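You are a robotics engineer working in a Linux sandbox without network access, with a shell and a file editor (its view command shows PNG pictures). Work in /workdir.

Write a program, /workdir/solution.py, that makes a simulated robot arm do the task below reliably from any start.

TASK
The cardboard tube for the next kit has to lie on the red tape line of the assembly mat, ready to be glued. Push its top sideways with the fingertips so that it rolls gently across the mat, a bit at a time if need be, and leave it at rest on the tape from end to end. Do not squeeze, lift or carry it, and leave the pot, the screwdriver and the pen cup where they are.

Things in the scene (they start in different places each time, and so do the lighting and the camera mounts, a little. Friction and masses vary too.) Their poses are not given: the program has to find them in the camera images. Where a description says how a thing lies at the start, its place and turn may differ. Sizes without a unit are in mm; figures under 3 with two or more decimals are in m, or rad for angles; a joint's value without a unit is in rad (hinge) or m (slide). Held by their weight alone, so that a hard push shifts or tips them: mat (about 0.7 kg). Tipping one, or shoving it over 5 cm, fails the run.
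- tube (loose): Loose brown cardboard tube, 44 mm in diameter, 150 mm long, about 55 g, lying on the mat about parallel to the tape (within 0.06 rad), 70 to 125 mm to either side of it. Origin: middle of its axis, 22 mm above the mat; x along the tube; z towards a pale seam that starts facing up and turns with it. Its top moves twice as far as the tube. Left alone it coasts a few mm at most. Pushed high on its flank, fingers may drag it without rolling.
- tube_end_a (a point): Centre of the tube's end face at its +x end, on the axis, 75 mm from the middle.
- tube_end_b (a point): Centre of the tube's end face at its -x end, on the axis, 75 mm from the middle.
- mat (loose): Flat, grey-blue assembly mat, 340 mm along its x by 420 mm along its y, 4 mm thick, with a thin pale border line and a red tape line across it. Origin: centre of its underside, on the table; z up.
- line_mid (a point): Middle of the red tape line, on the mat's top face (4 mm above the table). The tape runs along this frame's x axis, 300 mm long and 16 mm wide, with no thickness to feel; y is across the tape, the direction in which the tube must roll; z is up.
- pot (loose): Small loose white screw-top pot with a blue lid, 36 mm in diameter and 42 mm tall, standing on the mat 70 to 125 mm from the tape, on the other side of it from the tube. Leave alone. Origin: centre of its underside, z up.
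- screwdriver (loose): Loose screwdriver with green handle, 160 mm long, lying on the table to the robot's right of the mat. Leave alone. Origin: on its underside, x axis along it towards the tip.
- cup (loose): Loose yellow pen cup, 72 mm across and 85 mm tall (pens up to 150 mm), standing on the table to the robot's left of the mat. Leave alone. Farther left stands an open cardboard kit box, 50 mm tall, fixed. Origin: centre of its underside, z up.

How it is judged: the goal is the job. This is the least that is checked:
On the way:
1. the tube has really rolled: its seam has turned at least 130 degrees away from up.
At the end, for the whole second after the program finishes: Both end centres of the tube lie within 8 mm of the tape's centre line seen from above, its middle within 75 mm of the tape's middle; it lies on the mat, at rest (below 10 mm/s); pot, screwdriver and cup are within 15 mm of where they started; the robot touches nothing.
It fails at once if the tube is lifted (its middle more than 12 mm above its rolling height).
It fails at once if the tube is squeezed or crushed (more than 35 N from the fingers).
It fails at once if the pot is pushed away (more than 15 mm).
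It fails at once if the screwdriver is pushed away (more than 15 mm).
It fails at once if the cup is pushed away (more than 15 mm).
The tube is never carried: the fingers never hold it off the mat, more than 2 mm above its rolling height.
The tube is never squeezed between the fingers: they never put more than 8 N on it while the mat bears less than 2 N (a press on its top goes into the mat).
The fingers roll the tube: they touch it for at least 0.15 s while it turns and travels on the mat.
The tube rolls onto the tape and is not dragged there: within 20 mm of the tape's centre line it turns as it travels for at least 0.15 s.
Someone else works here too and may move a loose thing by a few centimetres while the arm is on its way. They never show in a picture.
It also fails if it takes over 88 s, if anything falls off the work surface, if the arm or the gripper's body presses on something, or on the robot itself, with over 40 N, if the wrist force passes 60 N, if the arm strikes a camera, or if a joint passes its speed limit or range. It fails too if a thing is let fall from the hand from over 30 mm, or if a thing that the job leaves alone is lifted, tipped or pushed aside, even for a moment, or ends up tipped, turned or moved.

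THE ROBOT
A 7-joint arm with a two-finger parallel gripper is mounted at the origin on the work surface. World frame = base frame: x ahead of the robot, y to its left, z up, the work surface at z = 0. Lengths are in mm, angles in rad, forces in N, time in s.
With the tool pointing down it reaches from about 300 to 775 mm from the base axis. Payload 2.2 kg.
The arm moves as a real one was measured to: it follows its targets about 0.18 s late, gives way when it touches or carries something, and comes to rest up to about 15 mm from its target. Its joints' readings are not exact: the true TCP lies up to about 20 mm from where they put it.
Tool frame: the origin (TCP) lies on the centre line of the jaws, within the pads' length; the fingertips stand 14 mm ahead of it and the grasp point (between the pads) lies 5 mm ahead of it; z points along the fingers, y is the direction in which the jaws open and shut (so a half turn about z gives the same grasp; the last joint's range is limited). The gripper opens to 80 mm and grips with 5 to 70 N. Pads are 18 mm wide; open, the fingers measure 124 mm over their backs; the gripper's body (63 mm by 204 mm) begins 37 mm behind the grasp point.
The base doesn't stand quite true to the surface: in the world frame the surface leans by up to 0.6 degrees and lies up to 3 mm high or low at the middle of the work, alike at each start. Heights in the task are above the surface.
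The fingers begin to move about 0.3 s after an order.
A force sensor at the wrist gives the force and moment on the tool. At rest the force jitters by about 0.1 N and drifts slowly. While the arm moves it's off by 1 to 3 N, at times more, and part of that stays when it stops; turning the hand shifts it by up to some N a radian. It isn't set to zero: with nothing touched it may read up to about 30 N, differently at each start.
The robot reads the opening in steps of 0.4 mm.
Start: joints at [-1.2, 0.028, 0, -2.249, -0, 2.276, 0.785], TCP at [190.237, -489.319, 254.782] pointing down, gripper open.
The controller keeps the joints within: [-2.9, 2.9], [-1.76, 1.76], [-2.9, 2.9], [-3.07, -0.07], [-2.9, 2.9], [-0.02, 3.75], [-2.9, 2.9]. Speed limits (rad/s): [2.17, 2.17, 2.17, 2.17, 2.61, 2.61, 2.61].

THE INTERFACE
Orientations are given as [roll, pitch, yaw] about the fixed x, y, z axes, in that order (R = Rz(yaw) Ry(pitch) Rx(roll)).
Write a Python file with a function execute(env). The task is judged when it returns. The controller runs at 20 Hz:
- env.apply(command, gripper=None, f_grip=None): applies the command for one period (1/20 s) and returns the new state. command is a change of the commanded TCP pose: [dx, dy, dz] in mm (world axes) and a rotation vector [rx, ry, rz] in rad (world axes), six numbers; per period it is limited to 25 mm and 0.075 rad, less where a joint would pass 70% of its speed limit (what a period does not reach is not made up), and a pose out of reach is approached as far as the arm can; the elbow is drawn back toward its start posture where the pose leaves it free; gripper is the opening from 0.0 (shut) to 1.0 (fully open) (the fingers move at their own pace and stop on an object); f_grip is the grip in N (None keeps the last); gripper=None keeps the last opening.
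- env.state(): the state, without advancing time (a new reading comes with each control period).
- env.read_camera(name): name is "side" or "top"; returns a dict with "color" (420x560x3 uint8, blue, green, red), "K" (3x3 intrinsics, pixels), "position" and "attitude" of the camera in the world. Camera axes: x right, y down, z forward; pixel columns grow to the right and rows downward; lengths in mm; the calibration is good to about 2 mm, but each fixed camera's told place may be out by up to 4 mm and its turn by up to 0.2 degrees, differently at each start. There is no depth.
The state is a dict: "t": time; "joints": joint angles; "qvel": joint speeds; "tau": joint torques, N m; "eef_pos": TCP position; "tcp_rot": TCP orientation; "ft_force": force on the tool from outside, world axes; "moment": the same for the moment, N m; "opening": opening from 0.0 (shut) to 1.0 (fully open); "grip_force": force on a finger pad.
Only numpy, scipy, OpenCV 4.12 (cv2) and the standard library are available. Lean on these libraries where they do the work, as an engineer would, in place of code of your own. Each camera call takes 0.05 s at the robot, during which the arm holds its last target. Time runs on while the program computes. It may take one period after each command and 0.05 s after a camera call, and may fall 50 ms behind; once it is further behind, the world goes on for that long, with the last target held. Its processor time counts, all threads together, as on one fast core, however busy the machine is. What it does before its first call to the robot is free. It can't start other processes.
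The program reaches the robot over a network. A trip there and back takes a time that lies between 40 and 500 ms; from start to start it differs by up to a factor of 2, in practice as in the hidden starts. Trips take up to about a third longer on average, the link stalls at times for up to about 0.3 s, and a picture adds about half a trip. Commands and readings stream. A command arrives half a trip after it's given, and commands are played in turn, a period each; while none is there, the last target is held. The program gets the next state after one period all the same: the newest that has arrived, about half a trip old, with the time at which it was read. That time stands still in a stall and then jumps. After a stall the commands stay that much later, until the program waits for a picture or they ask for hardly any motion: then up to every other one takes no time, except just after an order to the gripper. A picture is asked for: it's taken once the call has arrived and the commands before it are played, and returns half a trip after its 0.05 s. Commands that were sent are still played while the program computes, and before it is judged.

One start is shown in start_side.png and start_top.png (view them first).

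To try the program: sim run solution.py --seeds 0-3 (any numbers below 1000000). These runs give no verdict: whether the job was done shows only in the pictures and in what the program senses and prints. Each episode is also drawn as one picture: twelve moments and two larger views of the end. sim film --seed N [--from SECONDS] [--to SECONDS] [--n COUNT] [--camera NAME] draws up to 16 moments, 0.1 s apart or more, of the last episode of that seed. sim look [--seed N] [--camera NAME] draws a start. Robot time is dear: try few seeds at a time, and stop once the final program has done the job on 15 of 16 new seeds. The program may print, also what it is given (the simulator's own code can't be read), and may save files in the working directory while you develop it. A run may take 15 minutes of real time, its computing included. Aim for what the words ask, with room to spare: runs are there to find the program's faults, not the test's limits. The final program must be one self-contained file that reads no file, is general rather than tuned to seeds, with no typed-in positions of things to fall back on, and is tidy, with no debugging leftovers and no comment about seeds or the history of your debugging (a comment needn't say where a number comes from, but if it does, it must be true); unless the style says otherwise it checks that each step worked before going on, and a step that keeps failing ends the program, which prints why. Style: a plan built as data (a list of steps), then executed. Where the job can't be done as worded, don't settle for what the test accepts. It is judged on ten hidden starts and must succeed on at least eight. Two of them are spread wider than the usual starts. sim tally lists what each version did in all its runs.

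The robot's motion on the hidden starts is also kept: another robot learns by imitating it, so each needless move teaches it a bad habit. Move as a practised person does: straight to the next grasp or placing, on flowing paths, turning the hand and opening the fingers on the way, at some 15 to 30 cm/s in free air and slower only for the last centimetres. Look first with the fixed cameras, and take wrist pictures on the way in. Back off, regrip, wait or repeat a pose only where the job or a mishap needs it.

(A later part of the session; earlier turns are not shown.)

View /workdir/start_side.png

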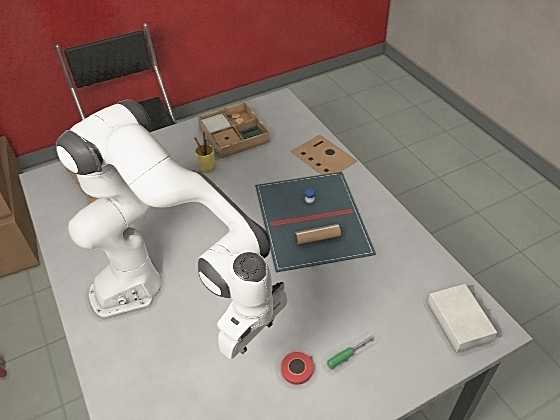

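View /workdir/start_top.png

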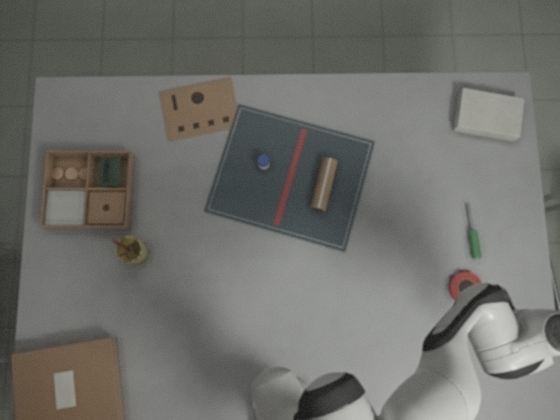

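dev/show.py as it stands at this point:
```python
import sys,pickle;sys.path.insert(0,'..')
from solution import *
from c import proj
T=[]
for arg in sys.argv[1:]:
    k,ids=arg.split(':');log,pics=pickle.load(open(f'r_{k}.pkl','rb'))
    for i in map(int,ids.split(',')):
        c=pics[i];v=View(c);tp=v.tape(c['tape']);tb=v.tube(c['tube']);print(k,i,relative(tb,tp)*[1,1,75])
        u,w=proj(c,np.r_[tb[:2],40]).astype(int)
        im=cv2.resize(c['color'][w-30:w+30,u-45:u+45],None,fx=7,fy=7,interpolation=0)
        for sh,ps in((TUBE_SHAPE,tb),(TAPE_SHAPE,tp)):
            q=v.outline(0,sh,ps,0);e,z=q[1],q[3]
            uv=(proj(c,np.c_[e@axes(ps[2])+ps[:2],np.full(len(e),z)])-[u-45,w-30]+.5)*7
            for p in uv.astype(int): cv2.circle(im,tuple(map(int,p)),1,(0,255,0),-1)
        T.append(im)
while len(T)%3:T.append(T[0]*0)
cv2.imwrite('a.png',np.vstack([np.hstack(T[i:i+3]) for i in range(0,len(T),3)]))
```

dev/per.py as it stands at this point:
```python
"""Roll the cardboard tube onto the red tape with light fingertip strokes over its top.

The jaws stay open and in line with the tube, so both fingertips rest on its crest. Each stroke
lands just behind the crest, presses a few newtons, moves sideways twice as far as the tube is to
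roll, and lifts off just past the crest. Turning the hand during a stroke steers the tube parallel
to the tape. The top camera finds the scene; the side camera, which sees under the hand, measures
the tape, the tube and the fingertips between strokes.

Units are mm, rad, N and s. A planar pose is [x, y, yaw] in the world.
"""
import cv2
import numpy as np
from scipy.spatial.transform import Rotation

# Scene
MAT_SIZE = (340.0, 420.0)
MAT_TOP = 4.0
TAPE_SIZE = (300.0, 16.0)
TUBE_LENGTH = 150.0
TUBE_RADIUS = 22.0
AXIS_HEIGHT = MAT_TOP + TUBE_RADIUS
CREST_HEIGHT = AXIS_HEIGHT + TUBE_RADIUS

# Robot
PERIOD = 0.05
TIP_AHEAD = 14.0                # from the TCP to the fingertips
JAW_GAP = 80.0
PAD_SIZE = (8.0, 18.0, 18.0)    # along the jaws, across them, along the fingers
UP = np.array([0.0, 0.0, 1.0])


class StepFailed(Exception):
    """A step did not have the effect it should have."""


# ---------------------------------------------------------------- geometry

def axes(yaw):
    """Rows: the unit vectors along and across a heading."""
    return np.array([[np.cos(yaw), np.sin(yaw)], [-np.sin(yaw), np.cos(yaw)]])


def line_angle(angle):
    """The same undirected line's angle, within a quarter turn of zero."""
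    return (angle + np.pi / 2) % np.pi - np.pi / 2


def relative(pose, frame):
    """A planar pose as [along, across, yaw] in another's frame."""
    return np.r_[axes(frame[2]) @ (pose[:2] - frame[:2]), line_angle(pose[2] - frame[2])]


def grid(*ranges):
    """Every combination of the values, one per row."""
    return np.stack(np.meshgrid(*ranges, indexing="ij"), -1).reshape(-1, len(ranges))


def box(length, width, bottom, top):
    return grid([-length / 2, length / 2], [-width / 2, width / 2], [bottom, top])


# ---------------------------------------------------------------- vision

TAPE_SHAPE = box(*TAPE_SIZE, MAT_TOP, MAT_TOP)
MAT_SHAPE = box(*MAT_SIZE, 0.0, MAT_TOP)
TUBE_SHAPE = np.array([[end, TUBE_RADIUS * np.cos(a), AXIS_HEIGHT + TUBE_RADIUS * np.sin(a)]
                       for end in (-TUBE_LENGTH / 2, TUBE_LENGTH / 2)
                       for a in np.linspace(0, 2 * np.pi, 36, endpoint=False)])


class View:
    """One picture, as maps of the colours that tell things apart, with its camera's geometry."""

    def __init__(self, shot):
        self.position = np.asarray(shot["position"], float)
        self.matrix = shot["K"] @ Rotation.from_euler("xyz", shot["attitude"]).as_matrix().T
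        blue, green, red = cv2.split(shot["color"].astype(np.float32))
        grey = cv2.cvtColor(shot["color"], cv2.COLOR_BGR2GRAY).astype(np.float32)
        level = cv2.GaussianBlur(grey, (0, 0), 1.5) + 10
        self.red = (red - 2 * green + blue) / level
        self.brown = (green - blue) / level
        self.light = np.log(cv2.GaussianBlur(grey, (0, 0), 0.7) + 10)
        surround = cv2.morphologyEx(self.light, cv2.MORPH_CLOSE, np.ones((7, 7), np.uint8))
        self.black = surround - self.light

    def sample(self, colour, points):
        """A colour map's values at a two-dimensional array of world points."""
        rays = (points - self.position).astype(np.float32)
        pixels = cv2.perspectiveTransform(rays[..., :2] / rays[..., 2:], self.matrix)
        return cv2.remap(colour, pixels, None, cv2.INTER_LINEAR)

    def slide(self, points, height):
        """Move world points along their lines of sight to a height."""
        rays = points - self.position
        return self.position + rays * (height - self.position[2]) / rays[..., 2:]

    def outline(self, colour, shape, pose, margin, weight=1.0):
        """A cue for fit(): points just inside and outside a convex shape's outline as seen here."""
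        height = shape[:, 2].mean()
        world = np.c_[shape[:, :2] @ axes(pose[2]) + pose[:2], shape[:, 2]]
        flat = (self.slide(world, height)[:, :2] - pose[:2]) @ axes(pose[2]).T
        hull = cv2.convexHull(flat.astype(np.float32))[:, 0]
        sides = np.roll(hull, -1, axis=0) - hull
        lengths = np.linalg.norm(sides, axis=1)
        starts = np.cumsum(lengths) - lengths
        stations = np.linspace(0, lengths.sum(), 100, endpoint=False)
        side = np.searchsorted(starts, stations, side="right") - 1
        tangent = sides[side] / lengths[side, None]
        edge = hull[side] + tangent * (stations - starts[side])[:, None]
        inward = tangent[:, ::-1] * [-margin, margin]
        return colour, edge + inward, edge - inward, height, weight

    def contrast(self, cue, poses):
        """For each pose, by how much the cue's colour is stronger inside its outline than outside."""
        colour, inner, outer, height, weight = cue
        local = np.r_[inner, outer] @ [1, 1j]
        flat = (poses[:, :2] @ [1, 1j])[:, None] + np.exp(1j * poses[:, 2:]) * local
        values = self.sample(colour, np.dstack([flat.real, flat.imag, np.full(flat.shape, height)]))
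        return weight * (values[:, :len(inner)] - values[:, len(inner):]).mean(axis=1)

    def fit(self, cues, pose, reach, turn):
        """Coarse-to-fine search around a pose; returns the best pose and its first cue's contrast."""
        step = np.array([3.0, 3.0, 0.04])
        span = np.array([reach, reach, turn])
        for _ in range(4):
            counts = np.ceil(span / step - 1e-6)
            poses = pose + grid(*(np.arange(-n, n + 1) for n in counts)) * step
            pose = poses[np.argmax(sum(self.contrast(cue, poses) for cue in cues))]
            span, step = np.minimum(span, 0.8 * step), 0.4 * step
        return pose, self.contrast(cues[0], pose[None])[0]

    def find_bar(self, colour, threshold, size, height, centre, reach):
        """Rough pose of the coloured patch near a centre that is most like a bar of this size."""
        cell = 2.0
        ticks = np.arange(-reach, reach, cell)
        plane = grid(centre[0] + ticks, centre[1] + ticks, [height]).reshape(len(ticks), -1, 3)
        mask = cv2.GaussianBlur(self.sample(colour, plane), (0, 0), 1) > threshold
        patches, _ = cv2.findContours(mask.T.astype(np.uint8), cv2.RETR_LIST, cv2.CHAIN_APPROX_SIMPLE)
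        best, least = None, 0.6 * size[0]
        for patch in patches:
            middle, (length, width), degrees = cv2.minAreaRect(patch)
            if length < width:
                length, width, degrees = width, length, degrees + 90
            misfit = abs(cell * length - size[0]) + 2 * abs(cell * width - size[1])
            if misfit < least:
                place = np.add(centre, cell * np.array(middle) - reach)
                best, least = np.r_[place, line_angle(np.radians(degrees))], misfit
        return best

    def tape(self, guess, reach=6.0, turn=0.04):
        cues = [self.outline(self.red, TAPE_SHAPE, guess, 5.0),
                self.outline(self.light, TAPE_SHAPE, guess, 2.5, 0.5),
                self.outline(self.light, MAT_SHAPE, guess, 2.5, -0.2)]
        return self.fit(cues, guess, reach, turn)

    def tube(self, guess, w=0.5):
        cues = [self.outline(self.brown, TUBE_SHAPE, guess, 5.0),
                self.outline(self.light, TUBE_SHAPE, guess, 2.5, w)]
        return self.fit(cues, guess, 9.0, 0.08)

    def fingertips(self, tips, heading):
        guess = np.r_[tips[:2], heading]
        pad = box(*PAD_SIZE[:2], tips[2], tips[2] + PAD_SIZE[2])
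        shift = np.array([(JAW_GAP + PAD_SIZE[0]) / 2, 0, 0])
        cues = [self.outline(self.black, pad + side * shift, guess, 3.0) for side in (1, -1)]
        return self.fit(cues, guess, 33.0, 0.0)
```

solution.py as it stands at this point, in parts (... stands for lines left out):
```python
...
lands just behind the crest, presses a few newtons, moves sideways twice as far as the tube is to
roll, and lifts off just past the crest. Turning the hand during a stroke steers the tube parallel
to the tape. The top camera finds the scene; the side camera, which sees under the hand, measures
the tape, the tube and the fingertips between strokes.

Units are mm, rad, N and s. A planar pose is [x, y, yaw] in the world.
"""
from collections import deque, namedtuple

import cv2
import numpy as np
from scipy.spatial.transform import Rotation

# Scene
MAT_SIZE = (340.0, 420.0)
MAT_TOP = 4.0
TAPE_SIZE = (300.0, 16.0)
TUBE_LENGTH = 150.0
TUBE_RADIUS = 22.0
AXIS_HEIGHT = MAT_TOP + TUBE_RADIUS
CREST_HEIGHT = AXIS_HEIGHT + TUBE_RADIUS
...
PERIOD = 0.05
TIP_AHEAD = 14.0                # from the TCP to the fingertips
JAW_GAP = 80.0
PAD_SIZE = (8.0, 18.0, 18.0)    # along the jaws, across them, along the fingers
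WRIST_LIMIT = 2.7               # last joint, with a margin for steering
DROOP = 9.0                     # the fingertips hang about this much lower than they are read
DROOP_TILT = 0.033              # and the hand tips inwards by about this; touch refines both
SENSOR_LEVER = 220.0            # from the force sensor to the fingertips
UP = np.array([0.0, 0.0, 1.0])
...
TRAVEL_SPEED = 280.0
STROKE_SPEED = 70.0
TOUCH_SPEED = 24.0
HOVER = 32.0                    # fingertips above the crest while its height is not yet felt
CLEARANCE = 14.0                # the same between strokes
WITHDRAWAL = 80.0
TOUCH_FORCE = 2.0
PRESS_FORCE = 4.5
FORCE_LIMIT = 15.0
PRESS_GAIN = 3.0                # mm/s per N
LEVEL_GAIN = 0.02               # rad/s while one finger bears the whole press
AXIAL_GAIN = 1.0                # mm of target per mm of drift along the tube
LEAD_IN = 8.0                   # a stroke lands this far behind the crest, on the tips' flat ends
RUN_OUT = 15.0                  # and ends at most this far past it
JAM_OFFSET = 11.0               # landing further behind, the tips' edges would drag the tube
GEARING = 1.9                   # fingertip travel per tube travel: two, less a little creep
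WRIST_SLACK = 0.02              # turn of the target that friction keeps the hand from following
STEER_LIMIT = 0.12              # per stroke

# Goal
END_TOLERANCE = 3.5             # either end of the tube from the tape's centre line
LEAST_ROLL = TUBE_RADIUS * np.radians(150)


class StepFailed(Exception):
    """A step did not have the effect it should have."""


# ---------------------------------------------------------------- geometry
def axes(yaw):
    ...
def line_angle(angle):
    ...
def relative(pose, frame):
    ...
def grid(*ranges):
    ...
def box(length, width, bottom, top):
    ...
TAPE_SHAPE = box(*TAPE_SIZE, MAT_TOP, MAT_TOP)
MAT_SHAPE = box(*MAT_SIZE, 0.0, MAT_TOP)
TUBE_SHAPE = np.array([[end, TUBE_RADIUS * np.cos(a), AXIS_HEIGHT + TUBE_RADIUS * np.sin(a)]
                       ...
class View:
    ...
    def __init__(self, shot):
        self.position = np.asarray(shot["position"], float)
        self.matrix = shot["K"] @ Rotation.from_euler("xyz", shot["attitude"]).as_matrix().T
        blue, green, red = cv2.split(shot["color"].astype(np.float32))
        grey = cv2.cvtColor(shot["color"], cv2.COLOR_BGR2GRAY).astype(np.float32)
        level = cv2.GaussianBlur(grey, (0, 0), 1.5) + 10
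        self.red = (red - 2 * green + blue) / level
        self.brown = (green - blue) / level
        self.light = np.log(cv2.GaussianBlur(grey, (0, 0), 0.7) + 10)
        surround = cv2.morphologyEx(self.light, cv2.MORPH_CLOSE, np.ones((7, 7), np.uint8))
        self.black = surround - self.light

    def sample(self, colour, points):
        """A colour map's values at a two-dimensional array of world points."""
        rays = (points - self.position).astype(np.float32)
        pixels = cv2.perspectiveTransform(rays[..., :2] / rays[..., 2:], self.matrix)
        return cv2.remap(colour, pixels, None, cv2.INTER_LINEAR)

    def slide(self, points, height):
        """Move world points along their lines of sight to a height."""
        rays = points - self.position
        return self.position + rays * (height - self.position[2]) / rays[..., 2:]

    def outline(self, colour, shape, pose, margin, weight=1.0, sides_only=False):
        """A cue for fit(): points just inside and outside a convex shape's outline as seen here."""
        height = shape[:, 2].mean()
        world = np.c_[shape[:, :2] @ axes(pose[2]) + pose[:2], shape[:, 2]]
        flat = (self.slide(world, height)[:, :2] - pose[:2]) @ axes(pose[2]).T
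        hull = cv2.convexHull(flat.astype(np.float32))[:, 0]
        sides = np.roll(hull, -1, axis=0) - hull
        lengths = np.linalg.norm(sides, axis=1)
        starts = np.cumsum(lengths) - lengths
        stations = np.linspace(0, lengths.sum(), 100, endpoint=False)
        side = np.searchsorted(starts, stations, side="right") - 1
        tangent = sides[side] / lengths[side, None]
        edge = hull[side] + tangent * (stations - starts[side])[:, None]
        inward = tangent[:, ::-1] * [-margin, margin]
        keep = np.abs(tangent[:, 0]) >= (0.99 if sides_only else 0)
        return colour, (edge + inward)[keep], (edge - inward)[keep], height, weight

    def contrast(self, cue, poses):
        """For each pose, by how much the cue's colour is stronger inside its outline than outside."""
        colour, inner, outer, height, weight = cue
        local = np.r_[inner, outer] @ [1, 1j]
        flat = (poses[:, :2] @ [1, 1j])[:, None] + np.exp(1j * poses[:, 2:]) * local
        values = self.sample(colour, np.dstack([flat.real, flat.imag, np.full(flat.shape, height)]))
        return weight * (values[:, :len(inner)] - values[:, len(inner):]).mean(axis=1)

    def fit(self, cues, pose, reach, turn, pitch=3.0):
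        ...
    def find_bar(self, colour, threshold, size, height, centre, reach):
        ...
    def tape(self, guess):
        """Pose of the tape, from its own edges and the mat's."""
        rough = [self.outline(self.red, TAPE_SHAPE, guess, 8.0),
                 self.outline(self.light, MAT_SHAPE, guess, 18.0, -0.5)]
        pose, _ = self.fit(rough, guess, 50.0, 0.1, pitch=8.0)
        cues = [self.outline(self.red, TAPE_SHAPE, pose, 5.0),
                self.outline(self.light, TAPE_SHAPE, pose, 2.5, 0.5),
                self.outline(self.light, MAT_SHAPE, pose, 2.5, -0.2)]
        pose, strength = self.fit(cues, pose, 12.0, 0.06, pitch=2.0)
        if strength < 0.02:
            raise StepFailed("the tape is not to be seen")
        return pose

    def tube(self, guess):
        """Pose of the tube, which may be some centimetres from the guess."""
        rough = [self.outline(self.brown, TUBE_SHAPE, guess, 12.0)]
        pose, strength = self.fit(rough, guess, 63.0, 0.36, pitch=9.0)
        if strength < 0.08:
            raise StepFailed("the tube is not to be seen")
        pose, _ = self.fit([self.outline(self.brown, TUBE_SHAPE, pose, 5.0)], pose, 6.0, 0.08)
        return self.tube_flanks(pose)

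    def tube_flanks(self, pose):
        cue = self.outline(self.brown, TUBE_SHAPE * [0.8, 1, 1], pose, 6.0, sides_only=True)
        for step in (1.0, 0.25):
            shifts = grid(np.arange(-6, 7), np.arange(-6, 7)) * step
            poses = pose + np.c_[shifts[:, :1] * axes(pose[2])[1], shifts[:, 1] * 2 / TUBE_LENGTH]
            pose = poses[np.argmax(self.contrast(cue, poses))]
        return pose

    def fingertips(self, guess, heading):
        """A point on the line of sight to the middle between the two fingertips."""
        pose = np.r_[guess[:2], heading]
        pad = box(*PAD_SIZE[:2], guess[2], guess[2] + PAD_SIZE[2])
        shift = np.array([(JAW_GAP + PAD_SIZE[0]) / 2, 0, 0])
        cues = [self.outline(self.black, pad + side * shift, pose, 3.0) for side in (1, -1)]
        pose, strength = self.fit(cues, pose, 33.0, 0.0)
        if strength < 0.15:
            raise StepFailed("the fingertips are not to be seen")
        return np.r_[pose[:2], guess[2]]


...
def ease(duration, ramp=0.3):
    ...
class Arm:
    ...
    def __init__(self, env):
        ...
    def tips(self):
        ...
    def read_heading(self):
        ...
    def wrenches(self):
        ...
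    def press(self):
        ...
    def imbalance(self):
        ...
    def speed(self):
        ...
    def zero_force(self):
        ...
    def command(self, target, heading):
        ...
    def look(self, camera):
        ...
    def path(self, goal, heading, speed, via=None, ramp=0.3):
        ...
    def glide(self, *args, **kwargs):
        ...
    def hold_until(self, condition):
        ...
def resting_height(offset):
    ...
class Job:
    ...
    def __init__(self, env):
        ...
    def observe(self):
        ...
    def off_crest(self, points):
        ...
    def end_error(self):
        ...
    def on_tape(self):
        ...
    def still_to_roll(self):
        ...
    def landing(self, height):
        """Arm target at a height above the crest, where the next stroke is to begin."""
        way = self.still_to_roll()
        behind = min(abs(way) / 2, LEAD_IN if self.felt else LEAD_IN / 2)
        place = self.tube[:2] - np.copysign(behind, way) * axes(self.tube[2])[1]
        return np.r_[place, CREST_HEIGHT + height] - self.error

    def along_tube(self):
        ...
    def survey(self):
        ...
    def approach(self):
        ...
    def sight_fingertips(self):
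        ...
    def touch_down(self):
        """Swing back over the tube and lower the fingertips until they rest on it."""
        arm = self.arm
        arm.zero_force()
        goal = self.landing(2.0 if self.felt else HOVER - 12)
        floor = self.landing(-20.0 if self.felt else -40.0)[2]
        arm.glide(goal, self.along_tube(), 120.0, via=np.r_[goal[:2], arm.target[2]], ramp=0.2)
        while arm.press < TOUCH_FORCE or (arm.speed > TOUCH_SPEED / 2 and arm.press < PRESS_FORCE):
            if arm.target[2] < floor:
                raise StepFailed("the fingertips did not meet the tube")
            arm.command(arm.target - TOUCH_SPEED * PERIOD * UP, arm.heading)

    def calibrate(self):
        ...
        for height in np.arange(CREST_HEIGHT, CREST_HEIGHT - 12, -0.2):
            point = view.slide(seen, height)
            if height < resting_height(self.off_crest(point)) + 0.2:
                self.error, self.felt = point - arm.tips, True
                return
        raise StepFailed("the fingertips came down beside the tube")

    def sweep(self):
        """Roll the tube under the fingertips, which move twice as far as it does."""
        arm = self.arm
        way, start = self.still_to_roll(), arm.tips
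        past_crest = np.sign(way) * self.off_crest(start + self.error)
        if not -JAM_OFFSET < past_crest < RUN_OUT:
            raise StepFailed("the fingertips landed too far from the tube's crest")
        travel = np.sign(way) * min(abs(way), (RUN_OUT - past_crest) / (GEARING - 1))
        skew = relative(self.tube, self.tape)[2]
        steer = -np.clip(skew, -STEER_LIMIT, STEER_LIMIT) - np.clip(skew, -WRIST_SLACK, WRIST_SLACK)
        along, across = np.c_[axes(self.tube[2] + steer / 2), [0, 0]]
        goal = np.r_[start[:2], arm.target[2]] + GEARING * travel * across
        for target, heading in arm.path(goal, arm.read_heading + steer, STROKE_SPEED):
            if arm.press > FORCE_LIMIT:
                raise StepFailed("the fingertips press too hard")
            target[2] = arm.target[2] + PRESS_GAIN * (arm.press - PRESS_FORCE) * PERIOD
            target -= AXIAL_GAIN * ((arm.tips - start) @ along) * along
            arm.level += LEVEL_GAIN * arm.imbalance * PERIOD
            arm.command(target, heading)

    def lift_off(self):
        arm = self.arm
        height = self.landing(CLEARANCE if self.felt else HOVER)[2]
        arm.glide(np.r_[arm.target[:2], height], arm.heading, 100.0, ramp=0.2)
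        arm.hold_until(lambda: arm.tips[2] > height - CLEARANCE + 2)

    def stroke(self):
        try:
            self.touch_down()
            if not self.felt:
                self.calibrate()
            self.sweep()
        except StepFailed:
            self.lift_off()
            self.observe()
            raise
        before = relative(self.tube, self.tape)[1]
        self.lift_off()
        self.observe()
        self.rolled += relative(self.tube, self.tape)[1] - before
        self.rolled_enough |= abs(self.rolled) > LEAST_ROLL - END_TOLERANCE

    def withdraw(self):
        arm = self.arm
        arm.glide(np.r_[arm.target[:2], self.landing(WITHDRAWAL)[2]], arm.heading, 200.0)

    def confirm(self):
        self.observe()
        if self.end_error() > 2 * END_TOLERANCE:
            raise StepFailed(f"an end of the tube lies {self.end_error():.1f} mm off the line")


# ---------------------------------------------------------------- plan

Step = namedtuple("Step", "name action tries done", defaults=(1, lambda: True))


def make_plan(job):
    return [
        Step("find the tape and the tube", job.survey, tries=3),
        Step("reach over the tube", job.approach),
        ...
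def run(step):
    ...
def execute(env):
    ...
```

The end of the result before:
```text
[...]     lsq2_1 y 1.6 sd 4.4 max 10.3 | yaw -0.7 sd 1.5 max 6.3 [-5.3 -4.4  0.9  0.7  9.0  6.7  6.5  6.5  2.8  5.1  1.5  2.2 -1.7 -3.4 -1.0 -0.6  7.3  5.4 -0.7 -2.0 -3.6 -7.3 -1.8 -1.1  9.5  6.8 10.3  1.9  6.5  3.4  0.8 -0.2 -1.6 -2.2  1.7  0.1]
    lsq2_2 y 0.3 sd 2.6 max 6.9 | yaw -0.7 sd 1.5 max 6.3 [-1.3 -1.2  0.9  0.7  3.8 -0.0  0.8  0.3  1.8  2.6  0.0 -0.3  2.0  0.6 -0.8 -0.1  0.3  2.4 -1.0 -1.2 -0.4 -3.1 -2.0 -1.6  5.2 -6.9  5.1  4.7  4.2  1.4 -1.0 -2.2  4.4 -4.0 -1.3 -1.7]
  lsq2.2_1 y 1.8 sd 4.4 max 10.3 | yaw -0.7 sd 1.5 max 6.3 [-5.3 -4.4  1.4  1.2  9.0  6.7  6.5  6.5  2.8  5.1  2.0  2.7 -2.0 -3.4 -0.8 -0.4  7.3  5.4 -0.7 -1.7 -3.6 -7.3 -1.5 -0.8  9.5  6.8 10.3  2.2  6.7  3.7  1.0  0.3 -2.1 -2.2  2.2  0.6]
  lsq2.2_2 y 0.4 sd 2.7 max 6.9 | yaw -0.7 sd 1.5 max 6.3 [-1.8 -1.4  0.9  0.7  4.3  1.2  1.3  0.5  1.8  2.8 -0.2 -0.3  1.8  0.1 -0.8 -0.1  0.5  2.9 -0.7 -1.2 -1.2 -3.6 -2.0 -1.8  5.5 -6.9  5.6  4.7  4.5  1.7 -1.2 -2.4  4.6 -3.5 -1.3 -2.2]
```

```bash
cd /workdir/dev; cat > a2.py <<'E'
import sys,pickle,glob;sys.path.insert(0,'..')
from solution import *
np.set_printoptions(linewidth=250,formatter={'float':'{:5.1f}'.format})
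def flank(v,pose,cues):
    for step in (1.0, 0.25):
        sh = grid(np.arange(-6, 7), np.arange(-6, 7)) * step
        poses = pose + np.c_[sh[:, :1] * axes(pose[2])[1], sh[:, 1] /75]
        pose = poses[np.argmax(sum(v.contrast(c, poses) for c in cues))]
    return pose
def sharp(v,pose,chs):
    A=axes(pose[2]);d=np.r_[pose[:2],26]-v.position;hw=22*np.hypot(d[:2]@A[1],d[2])/abs(d[2])
    ys=np.arange(-hw-5,hw+5,1.5);xs=np.arange(-58,59,3.);sk=np.arange(-7,7.1,.25)/75;r=[]
    c=pose[:2]+A[0]*(d[:2]@A[0])/abs(d[2])*8
    for s in sk:
        P=grid(xs,ys)@axes(pose[2]+s)+c;P=np.c_[P,np.full(len(P),26)].reshape(-1,len(ys),3);t=0
        for ch,w in chs: t+=w*np.sum(np.median(np.diff(v.sample(ch,P),axis=1),0)**2)
        r.append(t)
    r=cv2.GaussianBlur(np.array(r,float),(0,0),3)
    return pose+[0,0,sk[np.argmax(r)]]
for f in sorted(glob.glob('r_*.pkl')):
    log,pics=pickle.load(open(f,'rb'));ref=pics[-1]['tape'];o=[]
    for p in pics:
        v=View(p);g=pics[1] if p['tape'] is None else p;tp=v.tape(g['tape']);fr=tp if p['name']=='top' else ref
        b,gr,r=cv2.split(p['color'].astype(np.float32));GB=cv2.medianBlur(gr-b,3)/100
        t2=flank(v,tp,[v.outline(r-2*gr+b,TAPE_SHAPE,tp,6,1,True)])
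        t3=v.fit([v.outline(v.light,MAT_SHAPE,tp,2.5,-1)],tp,4,.02,1.)[0]
        g=v.tube(g['tube']);O=lambda c,m,w=1:v.outline(c,TUBE_SHAPE*[.85,1,1],g,m,w,True)
        a=flank(v,g,[O(GB,6),O(v.light,2.5,.03)]);y=sharp(v,a,[(v.light,1)]);y2=sharp(v,a,[(GB,1)])
        o.append([relative(tp,ref)[1],relative(tp,ref)[2]*75,relative(t2,ref)[1],relative(t3,ref)[1],relative(a,fr)[1],relative(a,fr)[2]*75,relative(y,fr)[2]*75,relative(y2,fr)[2]*75,75*line_angle(p['s']['tcp_rot'][2]+np.pi/2-ref[2])])
    print(f)
    for n,r in zip('tape tapeyaw redonly matonly tube yaw yawL yawC hand'.split(),np.array(o).T):print('%8s'%n,r)
E
python3 a2.py
```

```text
r_485_-29.pkl
    tape [ -4.2  -0.2   0.1  -0.1  -0.1   0.1  -0.0  -0.4   0.2   0.0  -4.8]
 tapeyaw [ -0.3   0.1   0.1   0.1  -0.1   0.1   0.1  -0.1   0.1   0.0  -0.5]
 redonly [ -4.2  -0.2  -0.4  -0.3  -0.3  -0.4  -0.3  -1.6  -1.1  -0.7  -5.0]
 matonly [ -4.6  -0.8   0.1  -0.2  -0.5  -0.1  -0.1  -0.4   0.0  -0.3  -4.7]
    tube [101.9 101.7 102.1  89.3  69.6  46.3  24.9   4.3   4.0   4.4   4.0]
     yaw [ -1.1  -1.9  -2.1  -2.0   0.1  -0.4  -2.2   1.9   0.6   1.0   1.5]
    yawL [ -1.8  -0.9  -0.8  -2.8   0.1   0.6   1.0   0.9   2.1   1.8   0.7]
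    yawC [ -1.3  -2.2  -1.8  -1.8   3.4  -2.1   2.3   4.2   2.4   0.5   1.7]
    hand [ 33.1  -0.4  -3.6  -4.9   0.0   1.0   1.2   1.7   1.4   1.3 -46.3]
r_507_0.pkl
    tape [ -4.5  -0.3  -0.0  -0.3   0.3   0.3  -1.2   0.1   0.1   0.0  -4.8]
 tapeyaw [ -0.7  -0.3  -0.2  -0.3  -0.1  -0.1  -0.3  -0.1  -0.1   0.0  -0.8]
 redonly [ -4.5  -0.3  -0.5  -0.3  -0.2  -0.7  -1.0  -0.6  -0.6  -0.5  -4.6]
 matonly [ -4.7  -0.7  -0.4  -0.7  -0.7  -1.1  -0.7  -0.5  -0.5  -0.7  -4.8]
    tube [ 90.1  90.7  89.8  76.9  57.9  34.1  14.2   3.9   3.8   4.1   4.4]
     yaw [ -3.8  -4.4  -4.6   1.5  -2.5   1.2   0.9  -2.4  -1.5   0.3   0.8]
    yawL [ -3.3  -3.4  -2.1   1.7  -0.0   2.2   1.4  -1.1   1.0   1.3  -0.7]
    yawC [ -3.3  -3.9  -4.9   1.0  -1.5   4.2   4.7  -0.6   2.0   0.0   0.8]
    hand [ 36.8  -6.2  -3.6   0.9  -1.3   1.3  -1.4  -1.7   0.7   0.8 -43.6]
r_545_-68.pkl
    tape [  7.3   1.0   2.6   1.6   1.2   1.1   1.6   0.7   0.0   0.0   7.4]
 tapeyaw [ -0.1   0.1   0.4   0.4   0.2   0.2   0.3   0.3  -0.0   0.0  -0.1]
 redonly [  7.3  -1.5  -2.2  -1.1   1.2   2.4   1.1   1.5   1.3   1.5   7.1]
 matonly [  7.4   2.0   2.0   1.9   2.0   2.0   1.9   2.1   1.9   1.9   7.5]
    tube [-103.6 -99.5 -99.8 -83.5 -62.1 -40.2 -18.9   2.2  -0.2   0.1  -3.8]
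     yaw [ -3.1  -2.9  -2.5   0.7   1.4  -0.1  -0.4   0.4  -0.3   1.0   0.3]
    yawL [ -3.6  -1.4  -1.5   1.5   0.4   0.2  -1.4   1.7   1.7   1.5   1.0]
    yawC [ -2.6  -1.7  -1.5   0.5   1.1   0.7  -0.2   0.7   0.9   1.5   0.8]
    hand [ 46.6  -2.7  -1.8   1.6  -0.4  -0.9  -0.9   0.4  -0.7  -0.8 -47.9]
r_593_-66.pkl
    tape [  2.0  -0.2   1.0   1.2   0.3  -1.6   0.6   0.2   0.4   0.0  -0.6   0.0   2.5]
 tapeyaw [ -0.2  -0.1   0.2   0.2  -0.1  -0.4   0.0  -0.1   0.1  -0.3  -0.5   0.0   0.1]
 redonly [  2.0   1.3   1.5  -0.3   1.3  -2.8   0.6   0.5  -0.1  -0.2  -0.3  -0.2   1.8]
 matonly [  1.4   0.6   0.7   0.7   0.6   0.4   0.7   0.8   0.5   0.5   0.5   0.6   1.4]
    tube [-120.4 -116.6 -117.8 -104.0 -85.8 -67.2 -47.3 -27.9  -8.2   2.7  -0.1   0.8   2.1]
     yaw [ -3.0  -2.1  -1.1   1.9  -1.2   3.6   1.6  -0.9   1.1  -1.0  -6.9  -2.9  -2.9]
    yawL [ -3.5  -1.9  -1.6   0.7  -0.7   3.9   0.9  -0.9   2.6  -0.8  -3.7  -2.9  -3.2]
    yawC [ -2.8  -0.9   0.1   0.9  -1.2   2.1   1.1  -1.1   1.1   1.2  -2.2  -3.4  -2.7]
    hand [ 23.9  -2.1  -2.4   1.9  -0.9   1.6  -1.7  -1.5   0.1  -1.5  -1.9  -2.1 -49.8]
r_599_53.pkl
    tape [ -2.1  -0.5   5.6  -1.3   0.4   0.9   0.2   0.8   0.2   0.0  -1.8]
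 tapeyaw [ -0.1  -0.3   3.9  -0.4   0.1   0.0  -0.0   0.0   0.1   0.0  -0.2]
 redonly [ -2.1  -1.8   4.1  -2.3  -0.1   0.2  -0.0  -0.2  -0.3  -0.8  -2.3]
 matonly [ -2.2  -0.1   1.1  -0.2  -0.1   0.0  -0.0   0.1   0.1  -0.1  -2.4]
    tube [-105.8 -103.8 -105.5 -87.7 -66.2 -42.4 -19.8   1.1   3.6   4.1   4.1]
     yaw [  2.6   3.2   1.1   0.3  -1.0   3.8  -0.2  -1.5  -0.4  -0.0  -0.8]
    yawL [  1.8   2.2   3.1   0.3  -1.5   1.1  -0.2  -2.3   0.3  -0.0  -0.8]
    yawC [  2.3   2.2   4.1   0.6  -2.0   5.6   3.3  -0.8   0.8   1.0  -0.8]
    hand [ 39.8   3.4   3.0   0.4  -1.6   1.7  -1.4  -1.6  -0.8  -0.9 -48.6]
```

```bash
cd /workdir; python3 - <<'E'
s=open('solution.py').read()
def rep(a,b):
    global s
    assert s.count(a)==1,a
    s=s.replace(a,b)
def block(a,b,new):
    global s
    i=s.index(a);s=s[:i]+new+(s[s.index(b,i):] if b else '')
rep(", weight=1.0, sides_only=False):",", weight=1.0):")
block("        keep = np.abs(tangent","\n    def contrast","        return colour, edge + inward, edge - inward, height, weight\n")
block("        self.light = np.log","\n    def sample",'''        self.brownness = cv2.medianBlur(green - blue, 3) / 100
        self.light = np.log(cv2.GaussianBlur(grey, (0, 0), 0.7) + 10)
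        dark = np.minimum(self.light, np.log(0.55 * grey.mean() + 10))
        self.black = cv2.morphologyEx(dark, cv2.MORPH_BLACKHAT, np.ones((7, 7), np.uint8))
''')
block("        cues = [self.outline(self.red, TAPE_SHAPE, pose","        pose, strength = self.fit(cues, pose, 12",'''        cues = [self.outline(self.red, TAPE_SHAPE, pose, 5.0),
                self.outline(self.light, MAT_SHAPE, pose, 2.5, -1.0)]
''')
block("        return self.tube_flanks","    def fingertips",'''        return self.sharpen_tube(pose)

    def sharpen_tube(self, pose):
        """Refine the tube's skew and sideways place from its profile, averaged along its length."""
        sight = np.r_[pose[:2], AXIS_HEIGHT] - self.position
        half_width = TUBE_RADIUS * np.hypot(sight[:2] @ axes(pose[2])[1] / sight[2], 1)
        across = np.arange(-half_width - 16, half_width + 16)
        local = grid(np.linspace(-0.38, 0.38, 39) * TUBE_LENGTH, across)

        def strip(colour, yaw):
            points = np.c_[local @ axes(yaw) + pose[:2], np.full(len(local), AXIS_HEIGHT)]
            return self.sample(colour, points.reshape(-1, len(across), 3))

        # Edges, seam and shading all run along the axis: the profile is crispest at the true yaw.
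        yaws = pose[2] + np.linspace(-0.09, 0.09, 37)
        on_tube = np.abs(across) < half_width + 5
        crispness = [np.sum(np.median(np.diff(strip(self.light, yaw)[:, on_tube]), axis=0) ** 2)
                     for yaw in yaws]
        yaw = yaws[np.argmax(gaussian_filter1d(crispness, 2))]

        # Glare can turn brightness edges round but adds no colour, so colour counts the most.
        shifts = np.arange(-9, 9.1, 0.25)
        score = np.zeros(len(shifts))
        for colour, margin, weight in ((self.brownness, 6.0, 1.0), (self.light, 2.5, 0.03)):
            profile = weight * np.median(strip(colour, yaw), axis=0)
            for side in (-1, 1):
                score += np.interp(shifts + side * (half_width - margin), across, profile)
                score -= np.interp(shifts + side * (half_width + margin), across, profile)
        return np.r_[pose[:2] + shifts[np.argmax(score)] * axes(yaw)[1], yaw]

''')
rep("from scipy.spatial","from scipy.ndimage import gaussian_filter1d\nfrom scipy.spatial")
block("WRIST_SLACK","STEER_LIMIT",'''SLACK = 2.0                     # move of the target that joint friction keeps the arm from following
STEER_GAIN = 0.7                # share of the skew taken out in a stroke
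''')
rep("PRESS_GAIN = 3.0","PRESS_GAIN = 4.0")
rep("END_TOLERANCE = 3.5             # either end of the tube from the tape's centre line\n","END_TOLERANCE = 3.5             # either end of the tube from the tape's centre line\nCHECK_TOLERANCE = 5.5           # the same, when looked at again with the hand away\n")
rep("LEAST_ROLL = TUBE_RADIUS * np.radians(150)","LEAST_ROLL = TUBE_RADIUS * np.radians(160)")
rep("LEAD_IN if self.felt else LEAD_IN / 2","LEAD_IN if self.felt else 0.7 * LEAD_IN")
block("        travel = np.sign(way) * min","        for target, heading in arm.path(goal, arm.read",'''        room = (RUN_OUT - past_crest) / (GEARING - 1)
        travel = abs(way) if abs(way) < room + SLACK else min(room, max(abs(way) - 10, abs(way) / 2))
        steer = -np.clip(STEER_GAIN * relative(self.tube, self.tape)[2], -STEER_LIMIT, STEER_LIMIT)
        along, across = np.c_[axes(self.tube[2] + steer / 2), [0, 0]]
        goal = np.r_[start[:2], arm.target[2]] + np.sign(way) * (GEARING * travel + SLACK) * across
''')
rep('''            arm.command(target, heading)

    def lift_off''','''            arm.command(target, heading)
        return np.sign(way) * travel

    def lift_off''')
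rep('''"""Roll the tube under the fingertips, which move twice as far as it does."""''','''"""Roll and steer the tube under a light, even press; returns how far it should have gone."""''')
rep('''            arm.command(arm.target - TOUCH_SPEED * PERIOD * UP, arm.heading)
''','''            arm.command(arm.target - TOUCH_SPEED * PERIOD * UP, arm.heading)
        arm.command(arm.target + SLACK * UP, arm.heading)
''')
rep('''    def sweep(self):''','''    def check_height(self):
        """Fingertips that rest well off the crest's height are not where the stroke needs them."""
        excess = (self.arm.tips + self.error)[2] - CREST_HEIGHT
        if abs(excess) > 3.5:
            raise StepFailed("the fingertips did not land on the tube's crest")
        self.error = self.error - excess / 2 * UP

    def sweep(self):''')
block("    def stroke(self):","    def withdraw",'''    def stroke(self):
        """Land, roll, lift and look. After a mishap the next landing is calibrated afresh."""
        try:
            self.touch_down()
            if self.felt:
                self.check_height()
            else:
                self.calibrate()
            before = relative(self.tube, self.tape)[1]
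            expected = self.sweep()
        except StepFailed:
            self.felt = False
            raise
        finally:
            self.lift_off()
            self.observe()
        travel = relative(self.tube, self.tape)[1] - before
        if abs(travel - expected) > 10:
            self.felt = False
            raise StepFailed(f"the tube went {travel:.0f} mm instead of {expected:.0f} mm")
        self.rolled += travel
        self.rolled_enough |= abs(self.rolled) > LEAST_ROLL - END_TOLERANCE

''')
rep("> 2 * END_TOLERANCE","> CHECK_TOLERANCE")
block("Step = namedtuple",None,'''# A step repeats its action until its condition holds. After a failure the plan is taken up again
# `back` steps earlier.
Step = namedtuple("Step", "name action until back", defaults=(lambda: True, 0))


def make_plan(job):
    return [
        Step("find the tape and the tube", job.survey),
        Step("reach over the tube", job.approach),
        Step("sight the fingertips and the tube", job.sight_fingertips),
        Step("roll the tube onto the tape", job.stroke, until=job.on_tape),
        Step("lift the hand away", job.withdraw),
        Step("check that the tube stayed", job.confirm, back=2),
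    ]


def execute(env):
    job = Job(env)
    plan = make_plan(job)
    failures = Counter()
    index = 0
    while index < len(plan):
        step = plan[index]
        if env.state()["t"] > TIME_LIMIT:
            print(f"Stopped at '{step.name}': out of time.")
            return
        try:
            step.action()
        except StepFailed as failure:
            failures[step.name] += 1
            if failures[step.name] > RETRIES:
                print(f"Stopped at '{step.name}': {failure}.")
                return
            print(f"Trying '{step.name}' again: {failure}.")
            index -= step.back
            continue
        if step.until():
            index += 1
    print(f"The tube lies on the tape, its ends within {job.end_error():.1f} mm of the centre line.")
''')
rep("import deque","import Counter, deque")
rep("np.radians(160)\n","np.radians(160)\nRETRIES = 4                     # per step\nTIME_LIMIT = 75.0\n")
open('solution.py','w').write(s)
E
cd dev; cat > a3.py <<'E'
import sys,pickle,glob;sys.path.insert(0,'..')
from solution import *
np.set_printoptions(linewidth=250,formatter={'float':'{:6.1f}'.format})
S=[];_f=View.fit
def fit(*a,**k):
    r=_f(*a,**k);S.append(r[1]*100);return r
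View.fit=fit
for f in sorted(glob.glob(sys.argv[1])):
    log,pics=pickle.load(open(f,'rb'));o=[];err=log[-1]['err']
    for p in pics:
        v=View(p);g=pics[1] if p['tape'] is None else p;S.clear();tp=v.tape(g['tape']);r=relative(v.tube(g['tube']),tp);e=[0,0]
        if p['name']=='side':
            g=p['s']['eef_pos']-14*UP+err
            try:e=axes(tp[2])@(v.fingertips(g,line_angle(p['s']['tcp_rot'][2]+np.pi/2))-g)[:2]
            except StepFailed:e=[99,99]
        S.append(0);o.append([relative(tp,pics[-1]['tape'])[1],r[1],r[2]*75,*e,S[1],S[2],S[4]])
    print(f)
    for n,r in zip('tape tube yaw padx pady Stape Stube Spad'.split(),np.array(o).T):print('%8s'%n,r)
E
python3 a3.py 'r_*.pkl'
```

```text
r_485_-29.pkl
    tape [  -4.5   -0.7   -0.1   -0.3   -0.6    0.2   -0.0   -0.8   -0.4   -0.6   -4.6]
    tube [ 101.9  103.4  103.0   89.3   69.8   46.9   24.9    4.5    4.9    5.4    3.7]
     yaw [  -1.5   -1.1    0.2   -2.1    0.2    1.2    0.8    1.6    2.8    1.5    0.3]
    padx [   0.0    1.0   -0.1   -0.4    0.5    0.8    1.0   -0.4   -0.6   -4.0    0.0]
    pady [   0.0    3.0   -0.7   -1.4   -0.8   -0.8   -1.0   -1.4   -2.3  -10.9    0.0]
   Stape [  39.5   34.4   34.9   34.0   33.3   33.4   33.9   18.3   17.0   17.3   18.9]
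   Stube [  14.6   16.0   15.2   13.0   13.8   15.9   13.9   14.2   16.5   18.5   17.6]
    Spad [   0.0   47.5   62.1   60.1   65.0   66.2   64.0   63.1   65.5   67.4    0.0]
r_507_0.pkl
    tape [  -4.5   -0.9   -0.9   -1.0   -0.7   -0.5   -1.4   -0.7   -0.5   -0.8   -4.9]
    tube [  90.1   92.3   88.8   77.5   58.6   35.1   15.6    4.9    4.4    4.9    4.5]
     yaw [  -3.6   -3.0   -3.9    2.0   -0.7    3.3    2.6   -1.2    2.5    1.5   -0.4]
    padx [   0.0    1.6    0.2    1.7    2.0    0.5   -0.0    0.2   -0.8   -2.9    0.0]
    pady [   0.0    7.7    4.3    6.5    5.6    3.8    3.3    3.4    4.0   -5.1    0.0]
   Stape [  44.5   29.6   29.3   29.6   29.2   29.9   26.7   15.5   15.5   15.5   21.4]
   Stube [  16.2   15.0   14.8   13.7   14.3   16.0   15.6   16.9   17.5   18.2   19.6]
    Spad [   0.0   16.5   22.4   20.9   36.4   31.0   21.7   27.9   23.0   22.3    0.0]
r_545_-68.pkl
    tape [   7.3    1.7    2.0    1.6    1.9    2.0    1.9    1.9    1.8    1.9    7.2]
    tube [-103.8 -100.6 -102.3  -84.7  -63.6  -41.3  -20.4    0.2   -1.8   -1.1   -3.9]
     yaw [  -3.4   -1.9   -1.7    2.0   -0.6   -1.1   -1.1    0.7    1.7    1.0    0.9]
    padx [   0.0   -0.0   -0.7   -1.3   -1.7   -1.4   -2.0   -1.5   -1.9   -3.5    0.0]
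    pady [   0.0   -2.7   -3.4   -5.3   -5.4   -4.6   -5.5   -3.3   -4.9  -15.5    0.0]
   Stape [  43.9    9.5    8.1   10.1   24.8   15.7   14.4   15.4   15.4   15.2   20.8]
   Stube [  15.7   14.5   13.6   17.1   16.8   17.2   17.0   15.8   15.5   16.8   18.8]
    Spad [   0.0   23.9   21.6   25.4   27.6   17.8   25.4   21.0   27.1   21.4    0.0]
r_593_-66.pkl
    tape [   1.7    0.5    0.7    0.4    0.6    0.5    0.7    0.4    0.6    0.4    0.6    0.6    1.5]
    tube [-120.1 -116.7 -118.0 -105.9  -86.6  -66.8  -49.0  -28.3   -9.9    3.8    0.8    1.4    3.5]
     yaw [  -3.3   -2.1   -1.8    1.4   -1.1    4.5    1.1   -0.9    1.5   -0.5   -2.8   -2.7   -3.0]
    padx [   0.0    2.5    0.8    1.2    1.0   -0.5    1.9   -0.5   -1.2   -1.7   -1.6   -4.9    0.0]
    pady [   0.0    4.7    1.3    2.8    0.9    0.0    1.3   -0.5   -0.4   -0.0   -0.4   -5.9    0.0]
   Stape [  43.4    6.7    6.9    6.5    6.4    7.9    8.6    8.3    8.1    8.0    7.9    8.0   21.2]
   Stube [  14.6   12.0   11.3   14.3   14.2   13.6   13.8   13.7   10.5   11.6   11.6   12.1   16.0]
    Spad [   0.0   33.1   32.5   26.0   32.9   29.8   34.4   28.6   30.5   36.6   36.4   26.6    0.0]
r_599_53.pkl
    tape [  -2.1   -0.1    0.2   -0.5   -0.1   -0.1   -0.2    0.1   -0.3   -0.4   -2.3]
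    tube [-105.6 -103.1 -105.5  -86.2  -66.1  -42.0  -18.0    1.3    4.9    4.5    4.1]
     yaw [   1.8    3.3    2.7    0.3   -1.4    0.4   -0.9   -0.6    0.8    0.1    1.0]
    padx [   0.0   99.0   99.0   -0.1   -0.4   -0.3   -1.8   -1.4   -1.9   -3.9    0.0]
    pady [   0.0   99.0   99.0    1.5   -0.4    1.6   -6.7    0.5   -2.6   -7.4    0.0]
   Stape [  39.6    9.6    8.2   16.2   21.8   13.7   11.9   11.6   12.5   12.7   19.5]
   Stube [  15.9   11.7   10.0   13.6   12.5   13.0   12.8   10.6   10.5   12.0   18.4]
    Spad [   0.0   14.5   12.2   16.2   16.0   19.8   19.6   16.2   21.3   15.9    0.0]
```

```bash
cd /workdir/dev; cat > a4.py <<'E'
import sys,pickle,glob;sys.path.insert(0,'..')
from solution import *
np.set_printoptions(linewidth=250,formatter={'float':'{:5.1f}'.format})
S=[];_f=View.fit
def fit(*a,**k):
    r=_f(*a,**k);S.append(r[1]*100);return r[0],1
View.fit=fit
for f in sorted(glob.glob(sys.argv[1]))+['old/r_653_23.pkl']:
    log,pics=pickle.load(open(f,'rb'));err=log[-1]['err'];tp=pics[-1]['tape'];print(f)
    tags=[l['tag'] for l in log];o=[]
    for a in [i for i in range(1,len(log)) if tags[i]=='sweep'!=tags[i-1]]:
        e=tags.index('lift_off',a)+5;tb=log[a]['tube'];X=np.array([l['eef_pos']+err for l in log[a:e]]);y=(X[:,:2]-tb[:2])@axes(tb[2])[1]
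        if abs(y[-1]-y[0])<26:continue
        c=np.arange(-10,10,.25);o.append(c[np.argmin([np.var((X[:,2]-resting_height(y[0]+k+(y-y[0])*.48))[4:]) for k in c])])
    print('   tactile',np.array(o))
    for cl in(.7,.85,1,5):
        o=[];S.clear()
        for p in pics[1:-2]:
            v=View(p);m=cv2.cvtColor(p['color'],6).mean();v.black=cv2.morphologyEx(np.minimum(v.light,np.float32(np.log(cl*m+10))),cv2.MORPH_BLACKHAT,np.ones((7,7),np.uint8))
            g=p['s']['eef_pos']-14*UP+err;o.append(axes(tp[2])[1]@(v.fingertips(g,line_angle(p['s']['tcp_rot'][2]+np.pi/2))-g)[:2])
        print('  %4.2f min %2.0f'%(cl,min(S)),np.array(o))
E
python3 a4.py 'r_*.pkl'; python3 show.py 599_53:1,2 507_0:1,2 545_-68:1,2 485_-29:1,2 593_-66:5
```

View /workdir/dev/a.png

```text
r_485_-29.pkl
   tactile [ -4.2  -4.2   5.5  -3.0  -2.5]
  0.70 min 55 [  1.0  -0.7  -0.9  -0.2  -0.4   0.4  -0.5  -1.2]
  0.85 min 57 [  0.6  -0.7  -0.9  -0.2  -0.4   0.6  -0.3  -1.2]
  1.00 min 57 [  0.9  -0.7  -0.9  -0.2  -0.4   0.6  -0.3  -1.2]
  5.00 min 57 [  0.9  -0.7  -0.9  -0.2  -0.4   0.6  -0.3  -1.2]
r_507_0.pkl
   tactile [ -3.8  -1.8   8.8   7.5]
  0.70 min 28 [  3.8   2.0   5.4   3.2   2.2   1.4   2.6   3.0]
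  0.85 min 35 [  3.3   0.2   4.3   3.2   1.0   1.4   1.6   1.5]
  1.00 min 36 [  3.6   0.2   4.0   2.7   1.0   1.4   1.7   1.5]
  5.00 min 36 [  3.6   0.2   3.9   2.7   1.0   1.4   1.7   1.5]
r_545_-68.pkl
   tactile [  0.8  -0.5   1.0   1.0  -6.0]
  0.70 min 25 [ -1.2   1.4  -3.0  -3.7  -4.0  -4.9  -3.8  -4.6]
  0.85 min 24 [ -1.0   0.2  -2.2  -3.7  -3.9  -4.9  -4.1  -4.9]
  1.00 min 23 [ -0.3   0.7  -2.1  -3.8  -2.6  -4.6  -3.9  -4.2]
  5.00 min 22 [ -0.1   0.2  -2.2  -3.4  -2.6  -4.0  -3.9  -4.2]
r_593_-66.pkl
   tactile [  2.0   1.0   3.2   0.8   1.2   0.8]
  0.70 min 27 [  4.4   0.7   2.5   0.3  -0.6  -6.2  -0.9  -0.8  -0.8  -1.0]
  0.85 min 30 [  4.0   0.7   2.0   0.2  -0.7  -5.8  -1.0  -0.7  -1.6  -1.7]
  1.00 min 31 [  3.4   0.3   1.4  -7.6  -1.6  -6.4 -10.6  -1.4  -1.8 -10.7]
  5.00 min 31 [  3.0   0.1   0.5  -7.6  -9.4  -7.8 -11.2 -11.0  -2.1 -11.0]
r_599_53.pkl
   tactile [  2.5   1.2  -5.2  -0.5  -6.8]
  0.70 min 27 [  2.8  -1.3  -1.2  -1.6  -0.9  -2.4  -1.0  -4.8]
  0.85 min 34 [  2.6  -0.2  -1.7  -2.1  -1.2  -2.3  -1.8  -4.8]
  1.00 min 34 [  2.9  -0.1  -1.7  -2.1  -1.2  -2.3  -1.8  -4.8]
  5.00 min 34 [  2.9  -0.3  -1.7  -2.1  -1.2  -2.3  -1.8  -4.8]
old/r_653_23.pkl
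   tactile [  4.5   1.8   2.0  -4.0]
  0.70 min 31 [  3.9   1.7  -2.1   2.5  -2.7  -0.5]
  0.85 min 41 [  2.9  -1.0  -2.1   0.7  -3.5  -0.5]
  1.00 min 41 [  2.5  -1.0  -2.3  -0.0  -3.5  -1.1]
  5.00 min 38 [  2.9  -1.0  -2.1  -0.2  -3.5  -1.7]
599_53 1 [  17.48505897 -103.12115644    3.33553267]
599_53 2 [  19.64333666 -105.5396572     2.68253267]
507_0 1 [-20.67225141  92.30795286  -3.01145562]
507_0 2 [-19.54720381  88.82129667  -3.85245562]
545_-68 1 [  21.0058913  -100.57668084   -1.88125643]
545_-68 2 [  22.14689759 -102.34161697   -1.67325643]
485_-29 1 [ 26.28093402 103.39389455  -1.0941815 ]
485_-29 2 [ 27.17413585 102.97541372   0.1708185 ]
593_-66 5 [ 30.28575958 -66.76280034   4.45818992]
```

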